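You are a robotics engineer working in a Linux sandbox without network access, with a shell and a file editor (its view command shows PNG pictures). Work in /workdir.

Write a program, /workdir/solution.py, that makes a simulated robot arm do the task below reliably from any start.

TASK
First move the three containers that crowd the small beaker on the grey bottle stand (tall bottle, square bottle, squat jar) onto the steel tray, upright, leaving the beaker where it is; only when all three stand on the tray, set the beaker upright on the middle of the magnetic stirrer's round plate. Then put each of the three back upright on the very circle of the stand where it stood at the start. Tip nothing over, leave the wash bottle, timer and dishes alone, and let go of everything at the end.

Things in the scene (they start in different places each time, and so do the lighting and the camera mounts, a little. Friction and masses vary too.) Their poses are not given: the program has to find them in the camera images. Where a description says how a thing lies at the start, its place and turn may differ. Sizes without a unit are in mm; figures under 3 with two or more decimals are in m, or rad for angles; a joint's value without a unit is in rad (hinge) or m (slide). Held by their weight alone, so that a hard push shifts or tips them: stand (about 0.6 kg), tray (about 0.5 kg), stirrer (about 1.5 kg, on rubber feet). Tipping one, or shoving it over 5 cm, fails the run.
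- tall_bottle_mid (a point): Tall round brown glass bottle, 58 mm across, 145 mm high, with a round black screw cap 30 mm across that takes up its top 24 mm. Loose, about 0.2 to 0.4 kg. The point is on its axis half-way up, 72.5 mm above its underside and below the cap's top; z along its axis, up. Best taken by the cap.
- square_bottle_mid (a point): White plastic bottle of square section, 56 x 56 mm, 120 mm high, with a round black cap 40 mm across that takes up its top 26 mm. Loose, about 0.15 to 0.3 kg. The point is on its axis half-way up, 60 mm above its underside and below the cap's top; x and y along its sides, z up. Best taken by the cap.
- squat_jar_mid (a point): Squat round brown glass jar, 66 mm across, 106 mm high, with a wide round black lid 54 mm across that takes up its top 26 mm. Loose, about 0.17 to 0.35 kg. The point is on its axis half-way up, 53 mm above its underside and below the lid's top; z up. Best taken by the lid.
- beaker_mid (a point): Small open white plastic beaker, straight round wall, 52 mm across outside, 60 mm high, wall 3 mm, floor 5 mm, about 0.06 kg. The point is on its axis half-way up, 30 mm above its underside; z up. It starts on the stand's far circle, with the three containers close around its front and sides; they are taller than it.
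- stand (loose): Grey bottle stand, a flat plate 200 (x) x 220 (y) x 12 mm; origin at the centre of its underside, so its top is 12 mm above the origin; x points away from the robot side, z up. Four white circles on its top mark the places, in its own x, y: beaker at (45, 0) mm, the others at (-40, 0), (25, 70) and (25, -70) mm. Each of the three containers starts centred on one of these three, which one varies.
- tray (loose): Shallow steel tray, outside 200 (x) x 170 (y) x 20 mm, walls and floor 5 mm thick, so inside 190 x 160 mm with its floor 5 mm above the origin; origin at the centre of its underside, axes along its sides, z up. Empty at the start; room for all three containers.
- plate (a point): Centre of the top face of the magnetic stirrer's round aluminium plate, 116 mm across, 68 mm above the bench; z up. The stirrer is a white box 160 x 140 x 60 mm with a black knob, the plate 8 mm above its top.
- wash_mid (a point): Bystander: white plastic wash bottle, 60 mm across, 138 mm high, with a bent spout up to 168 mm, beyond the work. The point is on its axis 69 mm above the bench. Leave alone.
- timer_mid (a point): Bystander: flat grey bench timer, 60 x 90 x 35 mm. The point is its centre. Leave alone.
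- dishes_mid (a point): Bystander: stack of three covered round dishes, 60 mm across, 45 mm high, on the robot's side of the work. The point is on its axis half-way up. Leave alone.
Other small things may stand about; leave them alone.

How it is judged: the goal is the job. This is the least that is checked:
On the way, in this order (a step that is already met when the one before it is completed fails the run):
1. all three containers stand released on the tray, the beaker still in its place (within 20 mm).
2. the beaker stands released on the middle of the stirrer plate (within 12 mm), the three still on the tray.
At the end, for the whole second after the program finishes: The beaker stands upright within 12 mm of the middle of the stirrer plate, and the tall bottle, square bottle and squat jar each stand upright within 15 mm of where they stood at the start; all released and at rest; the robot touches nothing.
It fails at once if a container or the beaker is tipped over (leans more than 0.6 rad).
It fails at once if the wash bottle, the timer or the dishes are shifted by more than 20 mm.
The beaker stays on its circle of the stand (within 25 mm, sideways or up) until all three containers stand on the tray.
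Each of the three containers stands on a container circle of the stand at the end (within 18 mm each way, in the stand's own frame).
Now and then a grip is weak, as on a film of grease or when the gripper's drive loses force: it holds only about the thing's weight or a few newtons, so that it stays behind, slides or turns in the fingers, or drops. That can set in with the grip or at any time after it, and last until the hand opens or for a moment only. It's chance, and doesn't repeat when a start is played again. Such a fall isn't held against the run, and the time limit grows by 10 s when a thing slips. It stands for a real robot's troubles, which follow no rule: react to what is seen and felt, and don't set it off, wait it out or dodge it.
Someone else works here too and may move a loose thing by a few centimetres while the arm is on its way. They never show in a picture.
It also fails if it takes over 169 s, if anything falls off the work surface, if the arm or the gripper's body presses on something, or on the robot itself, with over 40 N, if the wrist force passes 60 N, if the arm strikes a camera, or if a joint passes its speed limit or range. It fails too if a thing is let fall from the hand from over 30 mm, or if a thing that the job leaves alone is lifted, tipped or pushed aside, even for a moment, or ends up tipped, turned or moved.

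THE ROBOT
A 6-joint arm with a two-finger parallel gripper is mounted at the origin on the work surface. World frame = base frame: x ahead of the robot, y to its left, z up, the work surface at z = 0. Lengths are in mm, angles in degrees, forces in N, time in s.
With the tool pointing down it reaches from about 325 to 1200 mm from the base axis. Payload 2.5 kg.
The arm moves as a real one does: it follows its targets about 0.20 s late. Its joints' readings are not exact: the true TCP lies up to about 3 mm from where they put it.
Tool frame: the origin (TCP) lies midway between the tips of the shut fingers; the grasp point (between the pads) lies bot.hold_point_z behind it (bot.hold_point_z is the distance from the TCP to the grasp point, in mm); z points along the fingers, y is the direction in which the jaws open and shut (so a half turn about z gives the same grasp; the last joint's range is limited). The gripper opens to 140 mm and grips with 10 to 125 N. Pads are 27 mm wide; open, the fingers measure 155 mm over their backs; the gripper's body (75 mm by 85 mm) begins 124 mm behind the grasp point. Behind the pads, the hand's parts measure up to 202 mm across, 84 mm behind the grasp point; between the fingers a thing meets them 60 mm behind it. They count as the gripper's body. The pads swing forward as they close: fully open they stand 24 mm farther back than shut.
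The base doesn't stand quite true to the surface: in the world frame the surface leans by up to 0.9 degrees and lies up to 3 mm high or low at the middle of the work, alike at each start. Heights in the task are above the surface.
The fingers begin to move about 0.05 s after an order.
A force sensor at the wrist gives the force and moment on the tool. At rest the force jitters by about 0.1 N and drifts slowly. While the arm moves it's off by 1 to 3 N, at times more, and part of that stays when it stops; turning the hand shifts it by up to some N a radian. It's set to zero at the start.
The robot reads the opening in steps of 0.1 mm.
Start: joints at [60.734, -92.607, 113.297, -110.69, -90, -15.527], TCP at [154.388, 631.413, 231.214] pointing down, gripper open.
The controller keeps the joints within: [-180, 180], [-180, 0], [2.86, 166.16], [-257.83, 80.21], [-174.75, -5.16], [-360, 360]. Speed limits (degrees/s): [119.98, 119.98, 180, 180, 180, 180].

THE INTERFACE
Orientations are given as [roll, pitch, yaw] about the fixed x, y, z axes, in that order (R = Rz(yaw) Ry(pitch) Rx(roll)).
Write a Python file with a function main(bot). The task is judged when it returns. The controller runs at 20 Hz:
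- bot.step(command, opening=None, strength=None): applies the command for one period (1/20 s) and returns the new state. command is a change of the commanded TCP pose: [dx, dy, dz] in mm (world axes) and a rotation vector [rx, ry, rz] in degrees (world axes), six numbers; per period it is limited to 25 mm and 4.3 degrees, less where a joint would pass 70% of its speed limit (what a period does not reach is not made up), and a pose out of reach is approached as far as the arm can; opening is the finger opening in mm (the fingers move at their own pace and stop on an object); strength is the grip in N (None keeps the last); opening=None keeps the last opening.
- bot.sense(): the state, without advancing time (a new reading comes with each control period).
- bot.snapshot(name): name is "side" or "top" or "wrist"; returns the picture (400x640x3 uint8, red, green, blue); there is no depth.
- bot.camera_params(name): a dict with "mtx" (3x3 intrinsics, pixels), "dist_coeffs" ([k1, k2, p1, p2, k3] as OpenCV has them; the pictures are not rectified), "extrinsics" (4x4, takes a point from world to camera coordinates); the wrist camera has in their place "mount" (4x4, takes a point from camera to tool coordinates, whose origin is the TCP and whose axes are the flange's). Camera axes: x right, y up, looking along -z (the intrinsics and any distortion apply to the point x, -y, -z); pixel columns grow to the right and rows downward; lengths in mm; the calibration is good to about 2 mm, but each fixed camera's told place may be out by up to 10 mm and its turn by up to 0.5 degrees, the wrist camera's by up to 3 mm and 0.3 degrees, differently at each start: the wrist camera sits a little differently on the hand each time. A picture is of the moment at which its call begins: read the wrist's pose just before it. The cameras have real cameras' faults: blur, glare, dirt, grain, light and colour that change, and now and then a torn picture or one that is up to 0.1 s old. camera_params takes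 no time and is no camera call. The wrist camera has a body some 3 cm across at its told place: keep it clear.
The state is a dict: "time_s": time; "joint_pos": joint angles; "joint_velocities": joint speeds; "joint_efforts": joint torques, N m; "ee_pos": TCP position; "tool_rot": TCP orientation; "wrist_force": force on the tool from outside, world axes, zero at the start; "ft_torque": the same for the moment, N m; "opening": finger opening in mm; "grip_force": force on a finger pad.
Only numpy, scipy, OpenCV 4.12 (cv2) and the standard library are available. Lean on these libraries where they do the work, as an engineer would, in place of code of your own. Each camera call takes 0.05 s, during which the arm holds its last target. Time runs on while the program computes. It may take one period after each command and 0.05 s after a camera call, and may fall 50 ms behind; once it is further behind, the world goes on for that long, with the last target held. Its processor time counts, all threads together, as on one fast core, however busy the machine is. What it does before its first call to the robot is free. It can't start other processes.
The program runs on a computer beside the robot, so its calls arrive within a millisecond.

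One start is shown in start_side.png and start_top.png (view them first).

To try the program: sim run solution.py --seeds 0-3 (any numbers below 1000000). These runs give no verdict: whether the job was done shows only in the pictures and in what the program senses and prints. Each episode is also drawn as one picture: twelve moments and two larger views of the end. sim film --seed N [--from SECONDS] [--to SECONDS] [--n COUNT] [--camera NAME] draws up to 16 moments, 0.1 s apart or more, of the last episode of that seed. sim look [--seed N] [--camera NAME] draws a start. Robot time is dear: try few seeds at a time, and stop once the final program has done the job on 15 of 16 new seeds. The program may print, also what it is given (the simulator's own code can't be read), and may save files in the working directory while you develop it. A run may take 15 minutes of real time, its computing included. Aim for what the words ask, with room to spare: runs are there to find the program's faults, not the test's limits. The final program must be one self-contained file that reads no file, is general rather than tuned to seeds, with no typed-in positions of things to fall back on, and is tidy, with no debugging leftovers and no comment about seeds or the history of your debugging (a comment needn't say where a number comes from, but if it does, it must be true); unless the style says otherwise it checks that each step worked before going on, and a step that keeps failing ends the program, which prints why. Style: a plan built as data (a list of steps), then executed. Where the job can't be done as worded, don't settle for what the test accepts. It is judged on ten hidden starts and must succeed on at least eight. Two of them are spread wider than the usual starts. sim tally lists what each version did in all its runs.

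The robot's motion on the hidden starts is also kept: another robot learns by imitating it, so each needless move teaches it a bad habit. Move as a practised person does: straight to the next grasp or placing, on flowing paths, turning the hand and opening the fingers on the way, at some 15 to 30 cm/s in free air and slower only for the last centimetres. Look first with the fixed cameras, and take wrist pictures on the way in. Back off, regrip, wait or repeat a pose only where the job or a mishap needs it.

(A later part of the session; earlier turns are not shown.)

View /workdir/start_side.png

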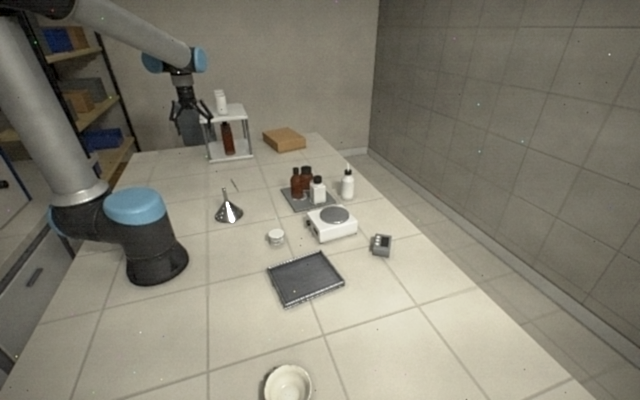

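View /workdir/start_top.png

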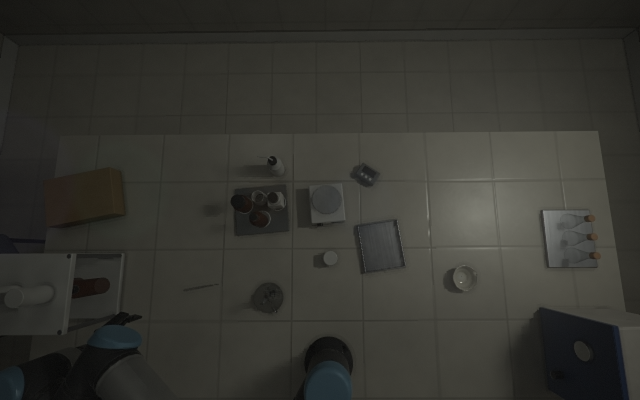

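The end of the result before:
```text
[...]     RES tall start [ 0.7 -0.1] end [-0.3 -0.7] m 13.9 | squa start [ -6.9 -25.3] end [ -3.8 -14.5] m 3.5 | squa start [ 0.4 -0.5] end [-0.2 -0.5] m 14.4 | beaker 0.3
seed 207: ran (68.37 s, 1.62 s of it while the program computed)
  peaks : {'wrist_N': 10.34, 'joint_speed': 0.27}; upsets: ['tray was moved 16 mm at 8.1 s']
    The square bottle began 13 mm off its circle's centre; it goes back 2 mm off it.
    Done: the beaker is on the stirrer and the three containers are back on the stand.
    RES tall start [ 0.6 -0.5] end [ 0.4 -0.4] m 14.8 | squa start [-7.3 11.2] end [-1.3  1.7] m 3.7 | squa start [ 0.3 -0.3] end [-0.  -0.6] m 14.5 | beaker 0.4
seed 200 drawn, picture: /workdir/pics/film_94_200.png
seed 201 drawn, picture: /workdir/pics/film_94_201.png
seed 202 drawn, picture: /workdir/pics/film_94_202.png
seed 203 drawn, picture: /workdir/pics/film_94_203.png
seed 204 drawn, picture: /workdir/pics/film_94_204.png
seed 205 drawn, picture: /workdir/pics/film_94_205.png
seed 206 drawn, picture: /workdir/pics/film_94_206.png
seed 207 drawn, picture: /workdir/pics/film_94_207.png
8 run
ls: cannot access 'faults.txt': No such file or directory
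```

```bash
cd /workdir && cat an.py | head -50; grep -n "GRIPS =" -A8 solution.py; python3 - <<'E'
import pickle,numpy as np
for s,t0 in ((200,29.6),(202,37.2),(201,None)):
    L=pickle.load(open(f'd/r{s}.pkl','rb'))
    print('seed',s)
    for i,n,o,p,f in L['hand']:
        if n=='beaker': print(' ',round(L['pics'][i][1]['time_s'],2),o.round(1),p.round(0),f)
    if t0:
      for c,o,st,x in L['steps']:
        if -2.0<x['time_s']-t0<3 and round(x['time_s']*20)%2==0: print('   ',round(x['time_s'],2),o and round(o,1),st,x['opening'],round(x['grip_force'],1),np.round(x['wrist_force'],1),np.round(x['ee_pos']))
E
```

View /workdir/pics/film_94_200.png

```text
import pickle,sys
from solution import *
import solution;sys.modules['program']=solution
np.set_printoptions(precision=1,suppress=True,linewidth=220)
def load(sd):
    L=pickle.load(open(f'd/r{sd}.pkl','rb'));return L
def pic(L,i): return cv2.imdecode(L['pics'][i][2],1)
def pose(s):
    f=tool_frame(s);return np.r_[f[:3,3],np.degrees(np.arctan2(f[1,0],f[0,0]))]
def view(L,i): return View(pic(L,i),L['params']['wrist'],tool_frame(L['pics'][i][1])@L['mount'])
def fits(L,a,b):
    for i,(n,s,_) in enumerate(L['pics']):
        if a<=s['time_s']<=b and n=='wrist':
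            print(i,'%.2f'%s['time_s'],pose(s),*['| %s %s q%.2f v%.2f %d'%(n[:5],None if f[0] is None else f[0][[0,1,3] if n in SUPPORTS else [0,1]],f[1],f[2],t*1e3) for j,n,f,t in L['fits'] if j==i])
def steps(L,a,b,k=1):
    for c,o,st,s in L['steps'][::k]:
        if a<=s['time_s']<=b:print('%.2f'%s['time_s'],np.array(c[:3]),pose(s),s['wrist_force'],np.round(s['ft_torque'],2).tolist(),'op %.1f/%.1f g %.1f'%(o,s['opening'],s['grip_force']))
def sheet(L,idx,f='m.png',crop=(0,0,640,400),k=1,cols=3):
    ims=[]
    for i in idx:
        I=cv2.resize(pic(L,i),None,fx=k,fy=k,interpolation=cv2.INTER_CUBIC);v=view(L,i)
        for j,n,ft,t in L['fits']:
            if j==i and ft[0] is not None:
                for q in v.outline(SHAPES[n],ft[0]).pixels:cv2.circle(I,tuple(np.rint((q+.5)*k-.5).astype(int).tolist()),1,(0,255,0),-1)
        I=I[crop[1]*k:crop[3]*k,crop[0]*k:crop[2]*k].copy();cv2.putText(I,'%d %.2f'%(i,L['pics'][i][1]['time_s']),(5,20),0,.6,(255,0,0),2);ims.append(I)
    while len(ims)%cols:ims.append(0*ims[0])
    cv2.imwrite(f,np.vstack([np.hstack(ims[i:i+cols]) for i in range(0,len(ims),cols)])[...,::-1])
def plot(sds,f='m.png'):
    rows=[]
    for sd in sds:
        L=load(sd);S=[x[3] for x in L['steps']];t=np.array([s['time_s'] for s in S]);P=np.array([pose(s) for s in S]);F=np.array([s['wrist_force'] for s in S])
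        v=np.r_[0,np.linalg.norm(np.diff(P[:,:3],axis=0),axis=1)/np.diff(t)]
        I=np.full((400,2000,3),255,'u1');pl=lambda x,y,c:cv2.polylines(I,[np.c_[x,y].astype('i4')],False,c,1,cv2.LINE_AA)
        for y in (0,100,200,300):pl([0,1400],[380-y]*2,(220,220,220))
        X=t*18;pl(X,380-v,(255,0,0));pl(X,380-P[:,2],(0,130,0));pl(X,380-np.linalg.norm(F[:,:2],axis=1)*10,(0,0,255));pl(X,60-P[:,3]*.6,(200,0,200));pl(X,380-np.array([s['opening'] for s in S]),(0,0,0))
        pl(1700-P[:,1]*.5,380-P[:,2]*1.2,(0,0,0));cv2.putText(I,str(sd),(5,20),0,.6,(0,0,0));rows.append(I)
    cv2.imwrite(f,np.vstack(rows))
143:GRIPS = {
144-    "tall bottle": Grip(30, 124, 15),
145-    "square bottle": Grip(40, 97, 15),
146-    "squat jar": Grip(54, 82, 15),
147-    "beaker": Grip(52, 20, 30),
148-}
149-CONTAINERS = ("tall bottle", "square bottle", "squat jar")
150-SUPPORTS = {"stand": 12.0, "tray": 5.0, "stirrer": 68.0}  # height of what things stand on
151-FOOTPRINTS = {"stand": (100, 110), "tray": (95, 80), "stirrer": (70, 70)}  # half sizes
seed 200
  29.12 [  0.   -0.2 -20.3   0. ] [667. -81.  44.   0.] (0, np.float64(-0.030486867934859774))
  29.68 [  0.   -0.2 -20.3   0. ] [ 646. -149.  126.    0.] (0, np.float64(-0.030486867934859774))
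  29.88 [  0.   -0.2 -20.3   0. ] [ 632. -192.  145.    0.] (0, np.float64(-0.030486867934859774))
  30.07 [  0.   -0.2 -20.3   0. ] [ 618. -238.  151.    0.] (0, np.float64(-0.030486867934859774))
  30.27 [  0.   -0.2 -20.3   0. ] [ 603. -285.  153.    0.] (0, np.float64(-0.030486867934859774))
  30.48 [  0.   -0.2 -20.3   0. ] [ 589. -328.  154.   -0.] (0, np.float64(-0.030486867934859774))
  30.68 [  0.   -0.2 -20.3   0. ] [ 578. -358.  152.   -0.] (0, np.float64(-0.030486867934859774))
  30.88 [  0.   -0.2 -20.3   0. ] [ 572. -373.  141.   -0.] (0, np.float64(-0.030486867934859774))
  31.07 [  0.   -0.2 -20.3   0. ] [ 571. -375.  125.   -0.] (0, np.float64(-0.030486867934859774))
  31.27 [  0.   -0.2 -20.3   0. ] [ 570. -374.  111.   -0.] (0, np.float64(-0.030486867934859774))
    27.68 76.0 15 76.03500000000001 0.0 [-0.5 -0.7 -0.4] [667. -79.  74.]
    27.73 76.0 15 76.03500000000001 0.0 [-0.4 -0.1 -0.1] [667. -79.  71.]
    27.77 76.0 15 76.03500000000001 0.0 [-0.2 -0.1 -0.4] [667. -80.  68.]
    27.82 76.0 15 76.03500000000001 0.0 [-0.2 -0.1 -0. ] [667. -80.  64.]
    27.88 76.0 15 76.03500000000001 0.0 [ 0.2 -0.3  0.2] [667. -80.  60.]
    27.93 76.0 15 76.03500000000001 0.0 [ 0.2  0.3 -0.3] [667. -80.  56.]
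    27.98 76.0 15 76.03500000000001 0.0 [ 0.1 -0.  -0.3] [667. -80.  53.]
    28.02 76.0 15 76.03500000000001 0.0 [0.1 0.6 0.2] [667. -80.  49.]
    28.07 76.0 15 76.03500000000001 0.0 [-0.4  0.3  0.2] [667. -80.  46.]
    28.12 76.0 15 76.03500000000001 0.0 [-0.5  0.3 -0.8] [667. -80.  43.]
    28.18 76.0 15 76.03500000000001 0.0 [-0.6  0.2 -0.2] [667. -80.  40.]
    28.23 76.0 15 76.03500000000001 0.0 [-0.8  0.2  0.2] [667. -80.  38.]
    28.27 76.0 15 76.03500000000001 0.0 [-0.7  0.  -0.6] [667. -80.  37.]
    28.32 76.0 15 76.03500000000001 0.0 [-0.7 -0.  -0.2] [667. -80.  36.]
    28.38 71.0 30 76.03500000000001 0.0 [-0.5  0.1 -0.2] [667. -80.  35.]
    28.43 66.0 30 71.262 0.0 [-0.6 -0.2 -0.3] [667. -80.  34.]
    28.48 61.0 30 66.26700000000001 0.0 [-0.2  0.1  0.1] [667. -80.  34.]
    28.52 56.0 30 61.272 0.0 [-0.7  0.1 -0.2] [667. -80.  34.]
    28.57 51.0 30 56.277 0.0 [-0.7 -0.   0.2] [667. -80.  34.]
    28.62 46.0 30 51.504 10.1 [-2.9  0.9  6.5] [667. -80.  34.]
    28.68 41.0 30 50.616 29.9 [-1.6  0.6  4.2] [667. -80.  34.]
    28.77 37.0 30 50.616 30.0 [-1.8  0.7  5.6] [667. -80.  34.]
    28.82 37.0 30 50.616 29.7 [-0.6  0.3  2.1] [667. -80.  34.]
    28.88 37.0 30 50.616 29.8 [-0.4  0.1 -1.2] [667. -80.  34.]
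    28.93 37.0 30 50.616 29.8 [-0.3  0.2 -1.4] [667. -80.  35.]
    28.98 37.0 30 50.616 29.8 [-0.1  0.1 -1.7] [667. -80.  36.]
    29.02 37.0 30 50.616 29.8 [ 0.2  0.1 -1.3] [667. -80.  38.]
    29.07 37.0 30 50.616 29.8 [ 0.2 -0.1 -1.1] [667. -80.  41.]
    29.12 37.0 30 50.616 29.8 [-0.   0.4 -1.2] [666. -81.  45.]
    29.23 37.0 30 50.616 29.9 [ 0.2  0.4 -0.8] [666. -83.  56.]
    29.27 37.0 30 50.616 29.9 [-0.3  1.3 -2.8] [665. -85.  62.]
    29.32 37.0 30 50.616 29.8 [ 0.3  1.1 -2.3] [663. -89.  70.]
    29.38 37.0 30 50.616 29.8 [ 0.7  1.  -1.5] [662. -95.  78.]
    29.43 37.0 30 49.617000000000004 37.0 [ 0.5  1.3 -1.1] [ 660. -101.   87.]
    29.48 37.0 30 50.172000000000004 15.8 [-0.3  0.5 -1.2] [ 658. -109.   95.]
    29.52 37.0 30 50.283 12.8 [ 0.1 -0.2 -1. ] [ 655. -118.  104.]
    29.57 37.0 30 50.283 12.4 [ 0.1  0.6 -0.4] [ 652. -127.  112.]
    29.62 37.0 30 50.283 12.3 [ 0.2  1.3 -0.3] [ 648. -138.  120.]
    29.68 37.0 55 50.283 12.3 [-1.1  0.2 -0.4] [ 645. -149.  128.]
    29.77 37.0 55 50.283 12.3 [-0.6 -0.   0.1] [ 638. -170.  139.]
    29.82 37.0 55 50.283 12.3 [ 0.2  1.3 -1.3] [ 635. -180.  143.]
    29.88 37.0 55 50.283 12.3 [-0.   0.5 -0.2] [ 631. -191.  147.]
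    29.98 37.0 55 50.283 12.3 [-0.4 -0.5 -0.6] [ 624. -215.  151.]
    30.02 37.0 55 50.283 12.3 [ 0.5  1.5 -1.4] [ 620. -225.  152.]
    30.07 37.0 55 50.283 12.3 [ 0.3  0.7 -0.3] [ 616. -237.  153.]
    30.18 37.0 55 50.283 12.3 [-0.2  0.1 -0.5] [ 609. -261.  154.]
    30.23 37.0 55 50.283 12.3 [ 0.7  1.4 -0.5] [ 605. -272.  155.]
    30.27 37.0 55 50.283 12.3 [-0.3 -0.2 -0.5] [ 601. -284.  155.]
    30.38 37.0 55 50.283 12.3 [ 0.1 -1.2 -0.3] [ 594. -307.  156.]
    30.43 37.0 55 50.283 12.3 [-0.4  0.9 -0.8] [ 591. -317.  156.]
    30.48 37.0 55 50.283 12.3 [-0.5 -0.7 -0.8] [ 587. -327.  156.]
    30.57 37.0 55 50.283 12.3 [ 0.4 -1.1 -1. ] [ 581. -344.  156.]
    30.62 37.0 55 50.283 12.3 [ 0.3 -0.6 -0.4] [ 579. -350.  156.]
    30.68 37.0 55 50.283 12.3 [ 0.2 -0.7  0.4] [ 577. -357.  155.]
    30.77 37.0 55 50.283 12.3 [-1.2 -0.5 -0.9] [ 573. -367.  151.]
    30.82 37.0 55 50.283 12.3 [-0.7 -0.6  0.3] [ 572. -370.  148.]
    30.88 37.0 55 50.283 12.3 [-0.4  0.1 -0.3] [ 571. -372.  144.]
    30.98 37.0 55 50.283 12.3 [-0.3 -0.8 -1.6] [ 570. -374.  135.]
    31.02 37.0 55 50.283 12.3 [ 0.  -0.6 -0.9] [ 570. -374.  131.]
    31.07 37.0 55 50.283 12.3 [-0.5 -0.7 -0.6] [ 570. -374.  127.]
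    31.18 37.0 55 50.283 12.3 [-0.4  0.5 -1.4] [ 569. -373.  120.]
    31.23 37.0 55 50.283 12.3 [-0.4  0.5 -0.4] [ 569. -373.  117.]
    31.27 37.0 55 50.283 12.3 [ 0.1  0.  -0.8] [ 569. -373.  114.]
    31.38 37.0 55 50.283 12.3 [-0.3  0.3 -1.3] [ 569. -373.  107.]
    31.43 37.0 55 50.283 12.3 [-0.1 -0.2 -0.4] [ 569. -373.  104.]
    31.48 37.0 55 50.283 12.3 [-0.   0.3 -1.1] [ 569. -372.  102.]
    31.52 37.0 55 50.283 12.3 [ 0.1 -0.1 -1.5] [ 569. -372.   99.]
    31.57 37.0 55 50.283 12.3 [ 0.2 -0.3 -1.5] [ 569. -372.   98.]
    31.62 37.0 55 50.283 12.3 [ 0.6  0.2 -1. ] [ 569. -372.   96.]
    31.68 37.0 55 50.283 12.3 [ 0.3 -0.1 -0.7] [ 569. -372.   95.]
    31.73 37.0 55 50.283 12.3 [ 0.1  0.3 -0.8] [ 569. -372.   95.]
    31.77 37.0 55 50.283 12.3 [ 0.1  0.2 -0.9] [ 569. -372.   94.]
    31.82 37.0 55 50.283 12.3 [ 0.2  0.3 -0.6] [ 569. -372.   94.]
    31.88 37.0 55 50.283 12.3 [-0.1  0.5 -1. ] [ 569. -372.   93.]
    31.93 37.0 55 50.283 12.3 [ 0.2  0.4 -1.1] [ 569. -372.   93.]
    31.98 37.0 55 50.283 12.3 [-0.3  0.2 -0.9] [ 569. -372.   93.]
    32.02 37.0 55 50.283 12.3 [-0.4  0.  -1. ] [ 569. -372.   93.]
    32.08 37.0 55 50.283 12.3 [-0.2  0.3 -0.7] [ 569. -372.   92.]
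    32.12 37.0 55 50.283 12.4 [-0.4  0.5  1.1] [ 569. -372.   92.]
    32.17 43.0 55 50.283 12.3 [-0.2  0.5  1.2] [ 569. -372.   92.]
    32.23 49.0 55 49.062000000000005 55.2 [ 0.2 -0.1  2.9] [ 570. -373.   92.]
    32.27 55.0 55 49.395 45.3 [-0.2 -0.4  1.2] [ 569. -373.   92.]
    32.33 61.0 55 54.723 0.0 [-0.3 -0.2 -0.5] [ 569. -373.   92.]
    32.38 67.0 55 60.606 0.0 [-0.3 -0.5 -0.6] [ 569. -372.   92.]
    32.48 73.0 55 66.933 0.0 [-0.3 -0.3 -0.2] [ 569. -372.   92.]
    32.58 76.0 55 73.03800000000001 0.0 [-0.2 -0.2 -0.3] [ 569. -372.   92.]
seed 202
  36.92 [ -0.   -0.1 -20.3   0. ] [ 482. -309.   44.   -0.] (0, np.float64(0.02106469479716999))
  37.42 [ -0.   -0.1 -20.3   0. ] [ 488. -249.  119.   -0.] (0, np.float64(0.02106469479716999))
  37.62 [ -0.   -0.1 -20.3   0. ] [ 492. -205.  141.   -0.] (0, np.float64(0.02106469479716999))
  37.83 [ -0.   -0.1 -20.3   0. ] [ 496. -157.  150.   -0.] (0, np.float64(0.02106469479716999))
  38.02 [ -0.   -0.1 -20.3   0. ] [ 501. -108.  153.   -0.] (0, np.float64(0.02106469479716999))
  38.23 [ -0.   -0.1 -20.3   0. ] [506. -64. 154.   0.] (0, np.float64(0.02106469479716999))
  38.42 [ -0.   -0.1 -20.3   0. ] [510. -34. 152.   0.] (0, np.float64(0.02106469479716999))
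  38.62 [ -0.   -0.1 -20.3   0. ] [511. -22. 140.   0.] (0, np.float64(0.02106469479716999))
  38.83 [ -0.   -0.1 -20.3   0. ] [511. -18. 124.   0.] (0, np.float64(0.02106469479716999))
  39.02 [ -0.   -0.1 -20.3   0. ] [512. -17. 111.   0.] (0, np.float64(0.02106469479716999))
    35.27 76.0 15 76.03500000000001 0.0 [-0.3 -0.3 -0.2] [ 482. -309.   87.]
    35.33 76.0 15 76.03500000000001 0.0 [-0.3 -0.1  0.5] [ 482. -309.   84.]
    35.38 76.0 15 76.03500000000001 0.0 [ 0.3 -0.3  0.4] [ 482. -309.   81.]
    35.48 76.0 15 76.03500000000001 0.0 [ 0.5 -0.4 -0.3] [ 482. -309.   74.]
    35.52 76.0 15 76.03500000000001 0.0 [ 0.1 -0.2  0.8] [ 482. -309.   71.]
    35.58 76.0 15 76.03500000000001 0.0 [ 0.6  0.4 -0.1] [ 482. -309.   67.]
    35.62 76.0 15 76.03500000000001 0.0 [-0.1  0.1 -0.3] [ 482. -309.   64.]
    35.67 76.0 15 76.03500000000001 0.0 [ 0.3 -0.3  0.1] [ 482. -309.   60.]
    35.73 76.0 15 76.03500000000001 0.0 [-0.4  0.  -0.4] [ 482. -309.   56.]
    35.77 76.0 15 76.03500000000001 0.0 [ 0.1  0.4 -0.6] [ 482. -309.   53.]
    35.83 76.0 15 76.03500000000001 0.0 [ 0.2  0.4 -0.5] [ 482. -309.   49.]
    35.88 76.0 15 76.03500000000001 0.0 [ 0.2  0.3 -0.3] [ 482. -309.   46.]
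    35.92 76.0 15 76.03500000000001 0.0 [ 0.6  0.5 -0.4] [ 482. -309.   43.]
    35.98 76.0 15 76.03500000000001 0.0 [-0.  -0.2 -0.3] [ 482. -309.   40.]
    36.02 76.0 15 76.03500000000001 0.0 [ 0.1  0.1 -0.4] [ 482. -309.   38.]
    36.08 76.0 15 76.03500000000001 0.0 [ 0.5  0.  -0.4] [ 482. -309.   37.]
    36.12 76.0 15 76.03500000000001 0.0 [ 0.8 -0.  -0.2] [ 482. -309.   35.]
    36.17 71.0 30 76.03500000000001 0.0 [ 0.4  0.5 -0.1] [ 482. -309.   35.]
    36.23 66.0 30 71.262 0.0 [ 0.3  0.1 -0.2] [ 482. -309.   34.]
    36.27 61.0 30 66.26700000000001 0.0 [ 0.2  0.5 -0.3] [ 482. -309.   34.]
    36.33 56.0 30 61.272 0.0 [ 0.2 -0.  -0.1] [ 482. -309.   34.]
    36.38 51.0 30 56.277 0.0 [0.3 0.2 0.2] [ 482. -309.   34.]
    36.42 46.0 30 51.726 15.1 [-0.   0.7  5.4] [ 482. -309.   34.]
    36.48 41.0 30 51.06 29.6 [-0.9  0.9  5.4] [ 482. -310.   34.]
    36.58 37.0 30 51.06 29.7 [-1.2  1.3  6.6] [ 482. -310.   34.]
    36.62 37.0 30 51.06 29.5 [0.1 0.1 2.5] [ 482. -310.   34.]
    36.67 37.0 30 51.06 29.8 [ 0.2  0.3 -1.1] [ 482. -309.   34.]
    36.73 37.0 30 51.06 29.8 [ 0.2  0.5 -1.3] [ 482. -309.   35.]
    36.77 37.0 30 51.06 29.9 [ 0.   0.2 -1.4] [ 482. -309.   36.]
    36.83 37.0 30 51.06 29.9 [-0.1  0.1 -1.6] [ 482. -309.   38.]
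    36.88 37.0 30 51.06 29.9 [-0.  -0.1 -1.9] [ 482. -309.   41.]
    36.92 37.0 30 51.06 29.9 [-0.1 -0.7 -2.1] [ 482. -308.   45.]
    37.02 37.0 30 51.06 29.9 [ 0.5 -0.6 -1. ] [ 482. -306.   56.]
    37.08 37.0 30 49.617000000000004 35.6 [ 0.  -0.7 -2.8] [ 482. -303.   62.]
    37.12 37.0 30 50.283 13.6 [-0.4 -0.8 -1.2] [ 483. -299.   69.]
    37.17 37.0 30 50.394 10.4 [ 0.2 -1.5 -1.7] [ 483. -293.   78.]
    37.23 37.0 30 50.394 10.0 [ 0.1 -1.  -1.4] [ 484. -287.   87.]
    37.27 37.0 55 50.394 9.9 [ 0.1 -1.  -0.8] [ 485. -279.   95.]
    37.33 37.0 55 50.394 9.9 [ 0.2 -0.4 -0.6] [ 486. -269.  104.]
    37.38 37.0 55 50.394 9.9 [ 0.1 -0.9 -0.1] [ 486. -259.  112.]
    37.42 37.0 55 50.394 9.9 [ 0.1 -1.3 -0.7] [ 487. -248.  120.]
    37.52 37.0 55 50.394 9.9 [ 0.6 -0.1  0.3] [ 489. -227.  133.]
    37.58 37.0 55 50.394 9.9 [ 0.7 -1.4 -0.1] [ 490. -216.  138.]
    37.62 37.0 55 50.394 9.9 [ 0.1 -0.1 -0.2] [ 491. -204.  142.]
    37.73 37.0 55 50.394 9.9 [-0.1  0.4  0.4] [ 493. -180.  148.]
    37.77 37.0 55 50.394 9.9 [ 0.4 -1.2 -0.3] [ 494. -168.  150.]
    37.83 37.0 55 50.394 9.9 [-0.3 -0.7 -0.7] [ 495. -156.  151.]
    37.92 37.0 55 50.394 9.9 [ 0.1  0.1 -1.2] [ 497. -131.  153.]
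    37.98 37.0 55 50.394 9.9 [ 0.3 -1.  -0.5] [ 498. -120.  153.]
    38.02 37.0 55 50.394 9.9 [ 0.7 -0.6 -0.5] [ 499. -107.  153.]
    38.12 37.0 55 50.394 9.9 [ 0.8  1.  -0.9] [503. -84. 154.]
    38.17 37.0 55 50.394 9.9 [-0.6 -0.5  0. ] [504. -74. 154.]
    38.23 37.0 55 50.394 9.9 [ 0.1  0.2 -0.6] [505. -63. 154.]
    38.33 37.0 55 50.394 9.9 [ 0.8  0.3 -0.9] [507. -46. 154.]
    38.38 37.0 55 50.394 9.9 [ 1.2  0.3 -0.6] [508. -39. 153.]
    38.42 37.0 55 50.394 9.9 [0.5 1.7 0.4] [508. -33. 152.]
    38.52 37.0 55 50.394 9.9 [ 0.3  0.3 -0.6] [509. -25. 147.]
    38.58 37.0 55 50.394 9.9 [-0.2  0.3 -0.2] [510. -22. 144.]
    38.62 37.0 55 50.394 9.9 [ 0.4  0.2 -0.5] [510. -21. 140.]
    38.73 37.0 55 50.394 9.9 [-0.2  0.2 -0.9] [510. -19. 131.]
    38.77 37.0 55 50.394 9.9 [ 0.5  0.8 -0.1] [510. -18. 127.]
    38.83 37.0 55 50.394 9.9 [ 0.5  1.  -1. ] [510. -17. 124.]
    38.92 37.0 55 50.394 9.9 [ 0.1  0.6 -1.1] [510. -17. 117.]
    38.98 37.0 55 50.394 9.9 [ 0.7  0.5 -0.7] [511. -17. 114.]
    39.02 37.0 55 50.394 9.9 [ 0.2  0.  -0.5] [511. -17. 111.]
    39.12 37.0 55 50.394 9.9 [ 0.4  0.2 -1.6] [511. -17. 105.]
    39.17 37.0 55 50.394 9.9 [ 0.4 -0.3 -0.6] [511. -17. 102.]
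    39.23 37.0 55 50.394 9.9 [-0.1 -0.1 -1.3] [511. -17.  99.]
    39.27 37.0 55 50.394 9.9 [-0.3 -0.  -0.9] [511. -17.  97.]
    39.33 37.0 55 50.394 9.9 [-0.6  0.1 -1.2] [511. -17.  95.]
    39.38 37.0 55 50.394 9.9 [-0.3  0.3 -1.2] [511. -17.  94.]
    39.42 37.0 55 50.394 9.9 [-0.3  0.1 -0.6] [511. -17.  93.]
    39.48 37.0 55 50.394 9.9 [ 0.1  0.3 -0.8] [511. -17.  92.]
    39.52 37.0 55 50.394 9.9 [ 0.2  0.1 -1.1] [511. -17.  92.]
    39.58 37.0 55 50.394 9.9 [ 0.5  0.4 -0.5] [511. -17.  91.]
    39.62 37.0 55 50.394 9.9 [ 0.5  0.4 -0.7] [511. -17.  91.]
    39.67 37.0 55 50.394 9.9 [ 0.6  0.2 -0.6] [511. -17.  91.]
    39.73 37.0 55 50.394 9.9 [ 0.3  0.4 -0.6] [511. -17.  90.]
    39.77 37.0 55 50.394 9.9 [ 0.2  0.5 -0.5] [511. -17.  90.]
    39.83 37.0 55 50.394 9.9 [ 0.   0.4 -0.5] [511. -17.  90.]
    39.88 37.0 55 50.394 9.9 [ 0.1  0.3 -0.6] [511. -17.  89.]
    39.92 37.0 55 50.394 9.9 [-0.2 -0.1 -0.5] [511. -17.  89.]
    39.98 37.0 55 50.394 9.9 [ 0.1 -0.1 -0.6] [511. -17.  89.]
    40.02 37.0 55 50.394 9.9 [0.2 0.  1.1] [512. -17.  89.]
    40.08 37.0 55 50.394 9.9 [0.2 0.3 1.1] [512. -17.  89.]
    40.12 37.0 55 50.394 9.9 [0.2 0.1 0.7] [512. -17.  88.]
    40.17 37.0 55 50.394 9.9 [ 0.1 -0.2  0.9] [512. -17.  88.]
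seed 201
  39.07 [  0.2  -0.3 -20.3   0. ] [ 510. -270.   44.   -0.] (0, np.float64(0.2028439277024301))
  39.57 [  0.2  -0.3 -20.3   0. ] [ 519. -211.  118.   -0.] (0, np.float64(0.2028439277024301))
  39.77 [  0.2  -0.3 -20.3   0. ] [ 524. -167.  141.   -0.] (0, np.float64(0.2028439277024301))
  39.97 [  0.2  -0.3 -20.3   0. ] [ 531. -119.  150.   -0.] (0, np.float64(0.2028439277024301))
  40.17 [  0.2  -0.3 -20.3   0. ] [539. -70. 151.  -0.] (0, np.float64(0.2028439277024301))
  40.37 [  0.2  -0.3 -20.3   0. ] [547. -23. 151.   0.] (0, np.float64(0.2028439277024301))
  40.57 [  0.2  -0.3 -20.3   0. ] [550.   8. 149.   0.] (0, np.float64(0.2028439277024301))
  40.77 [  0.2  -0.3 -20.3   0. ] [552.  21. 137.   0.] (0, np.float64(0.2028439277024301))
  40.97 [  0.2  -0.3 -20.3   0. ] [552.  24. 121.   0.] (0, np.float64(0.2028439277024301))
  41.17 [  0.2  -0.3 -20.3   0. ] [552.  24. 109.   0.] (0, np.float64(0.2028439277024301))
```

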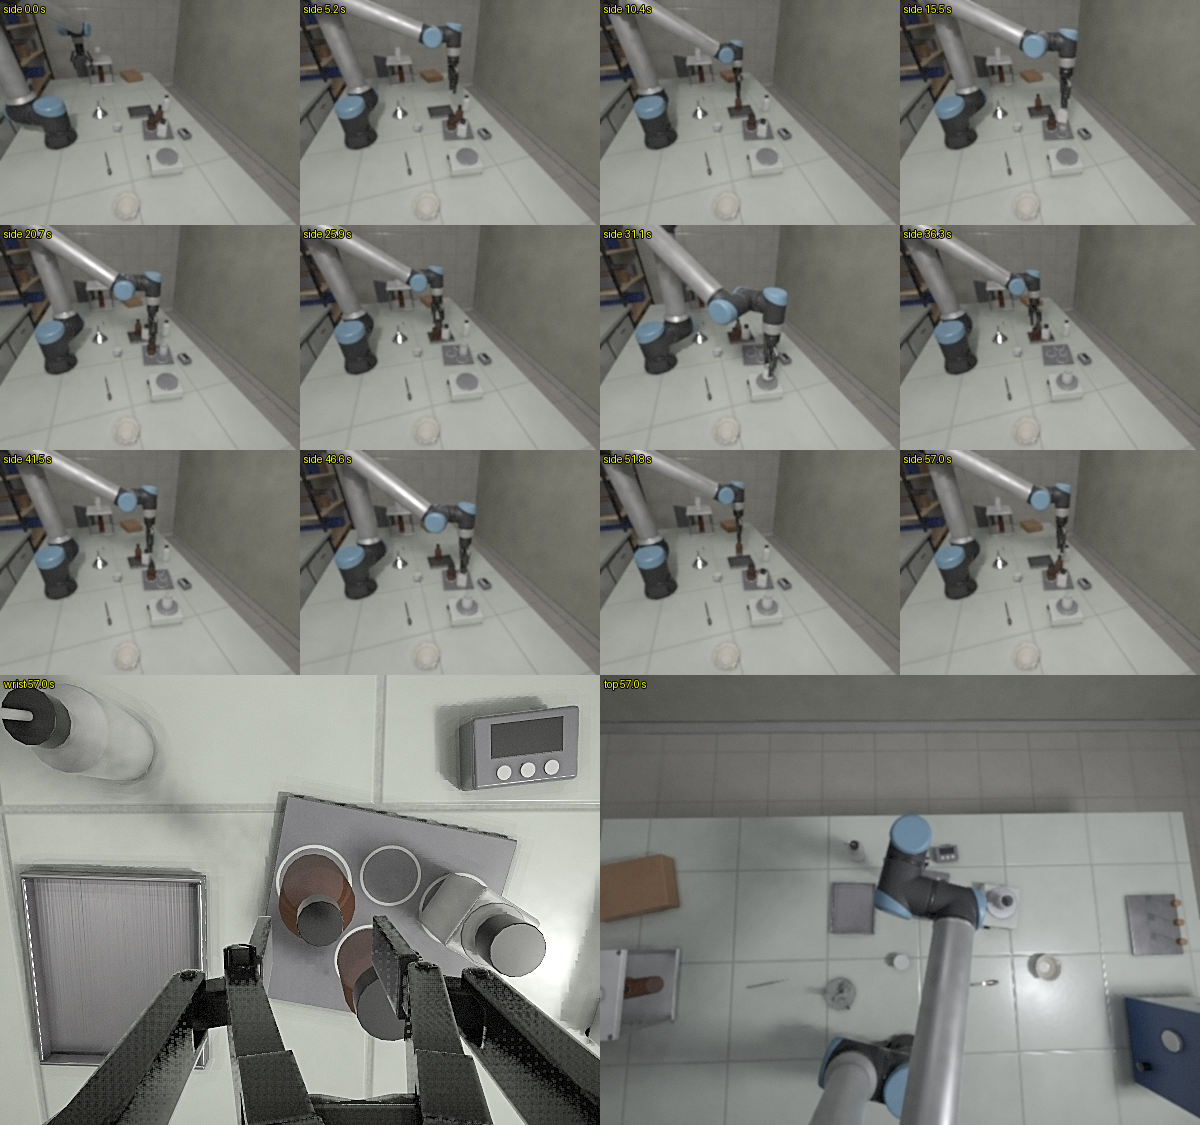

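```bash
cd /workdir && grep -o "upsets: .*" all.log | sed 's/[0-9.]\+/N/g' | sort | uniq -c; python3 - <<'E'
import pickle,glob,numpy as np,os,re
fs=sorted(glob.glob('d/r*.pkl'),key=os.path.getmtime)
n=0
for f in fs:
    try:L=pickle.load(open(f,'rb'))
    except Exception as e: continue
    S=L['steps'];run=[]
    segs=[];cur=[]
    for c,o,st,x in S:
        if o is not None and st and x['opening']-o>8 and (x['grip_force']>1 or cur): cur.append((x['time_s'],o,st,x['opening'],x['grip_force']))
        else:
            if len(cur)>15: segs.append(np.array(cur))
            cur=[]
    for a in segs:
        n+=1
        b=a[5:-1];r=b[:,4]/b[:,2]
        if (r<.8).sum()>1:
            k=np.argmax(r<.8)
            print(f,'t %.1f'%b[k,0],'op',b[0,3].round(1),'st',b[0,2],'weak %d/%d'%((r<.8).sum(),len(r)),b[max(k-2,0):k+5,4].round(1),b[max(k-2,0):k+5,3].round(1),'last',b[-1,2:].round(1))
print(n,'grips in',len(fs))
E
```

```text
     15 upsets: ['tray was moved N mm at N s']
d/r101.pkl t 33.2 op 50.5 st 12.0 weak 46/46 [4.9 4.7 4.4 4.1 4. ] [50.5 50.5 50.5 50.5 50.5] last [12.  50.5  4.9]
d/r200.pkl t 29.5 op 50.6 st 30.0 weak 44/53 [29.8 37.  15.8 12.8 12.4 12.3 12.3] [50.6 49.6 50.2 50.3 50.3 50.3 50.3] last [55.  50.3 12.3]
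d/r202.pkl t 37.1 op 51.1 st 30.0 weak 66/72 [29.9 35.6 13.6 10.4 10.   9.9  9.9] [51.1 49.6 50.3 50.4 50.4 50.4 50.4] last [55.  50.4  9.9]
245 grips in 35
```

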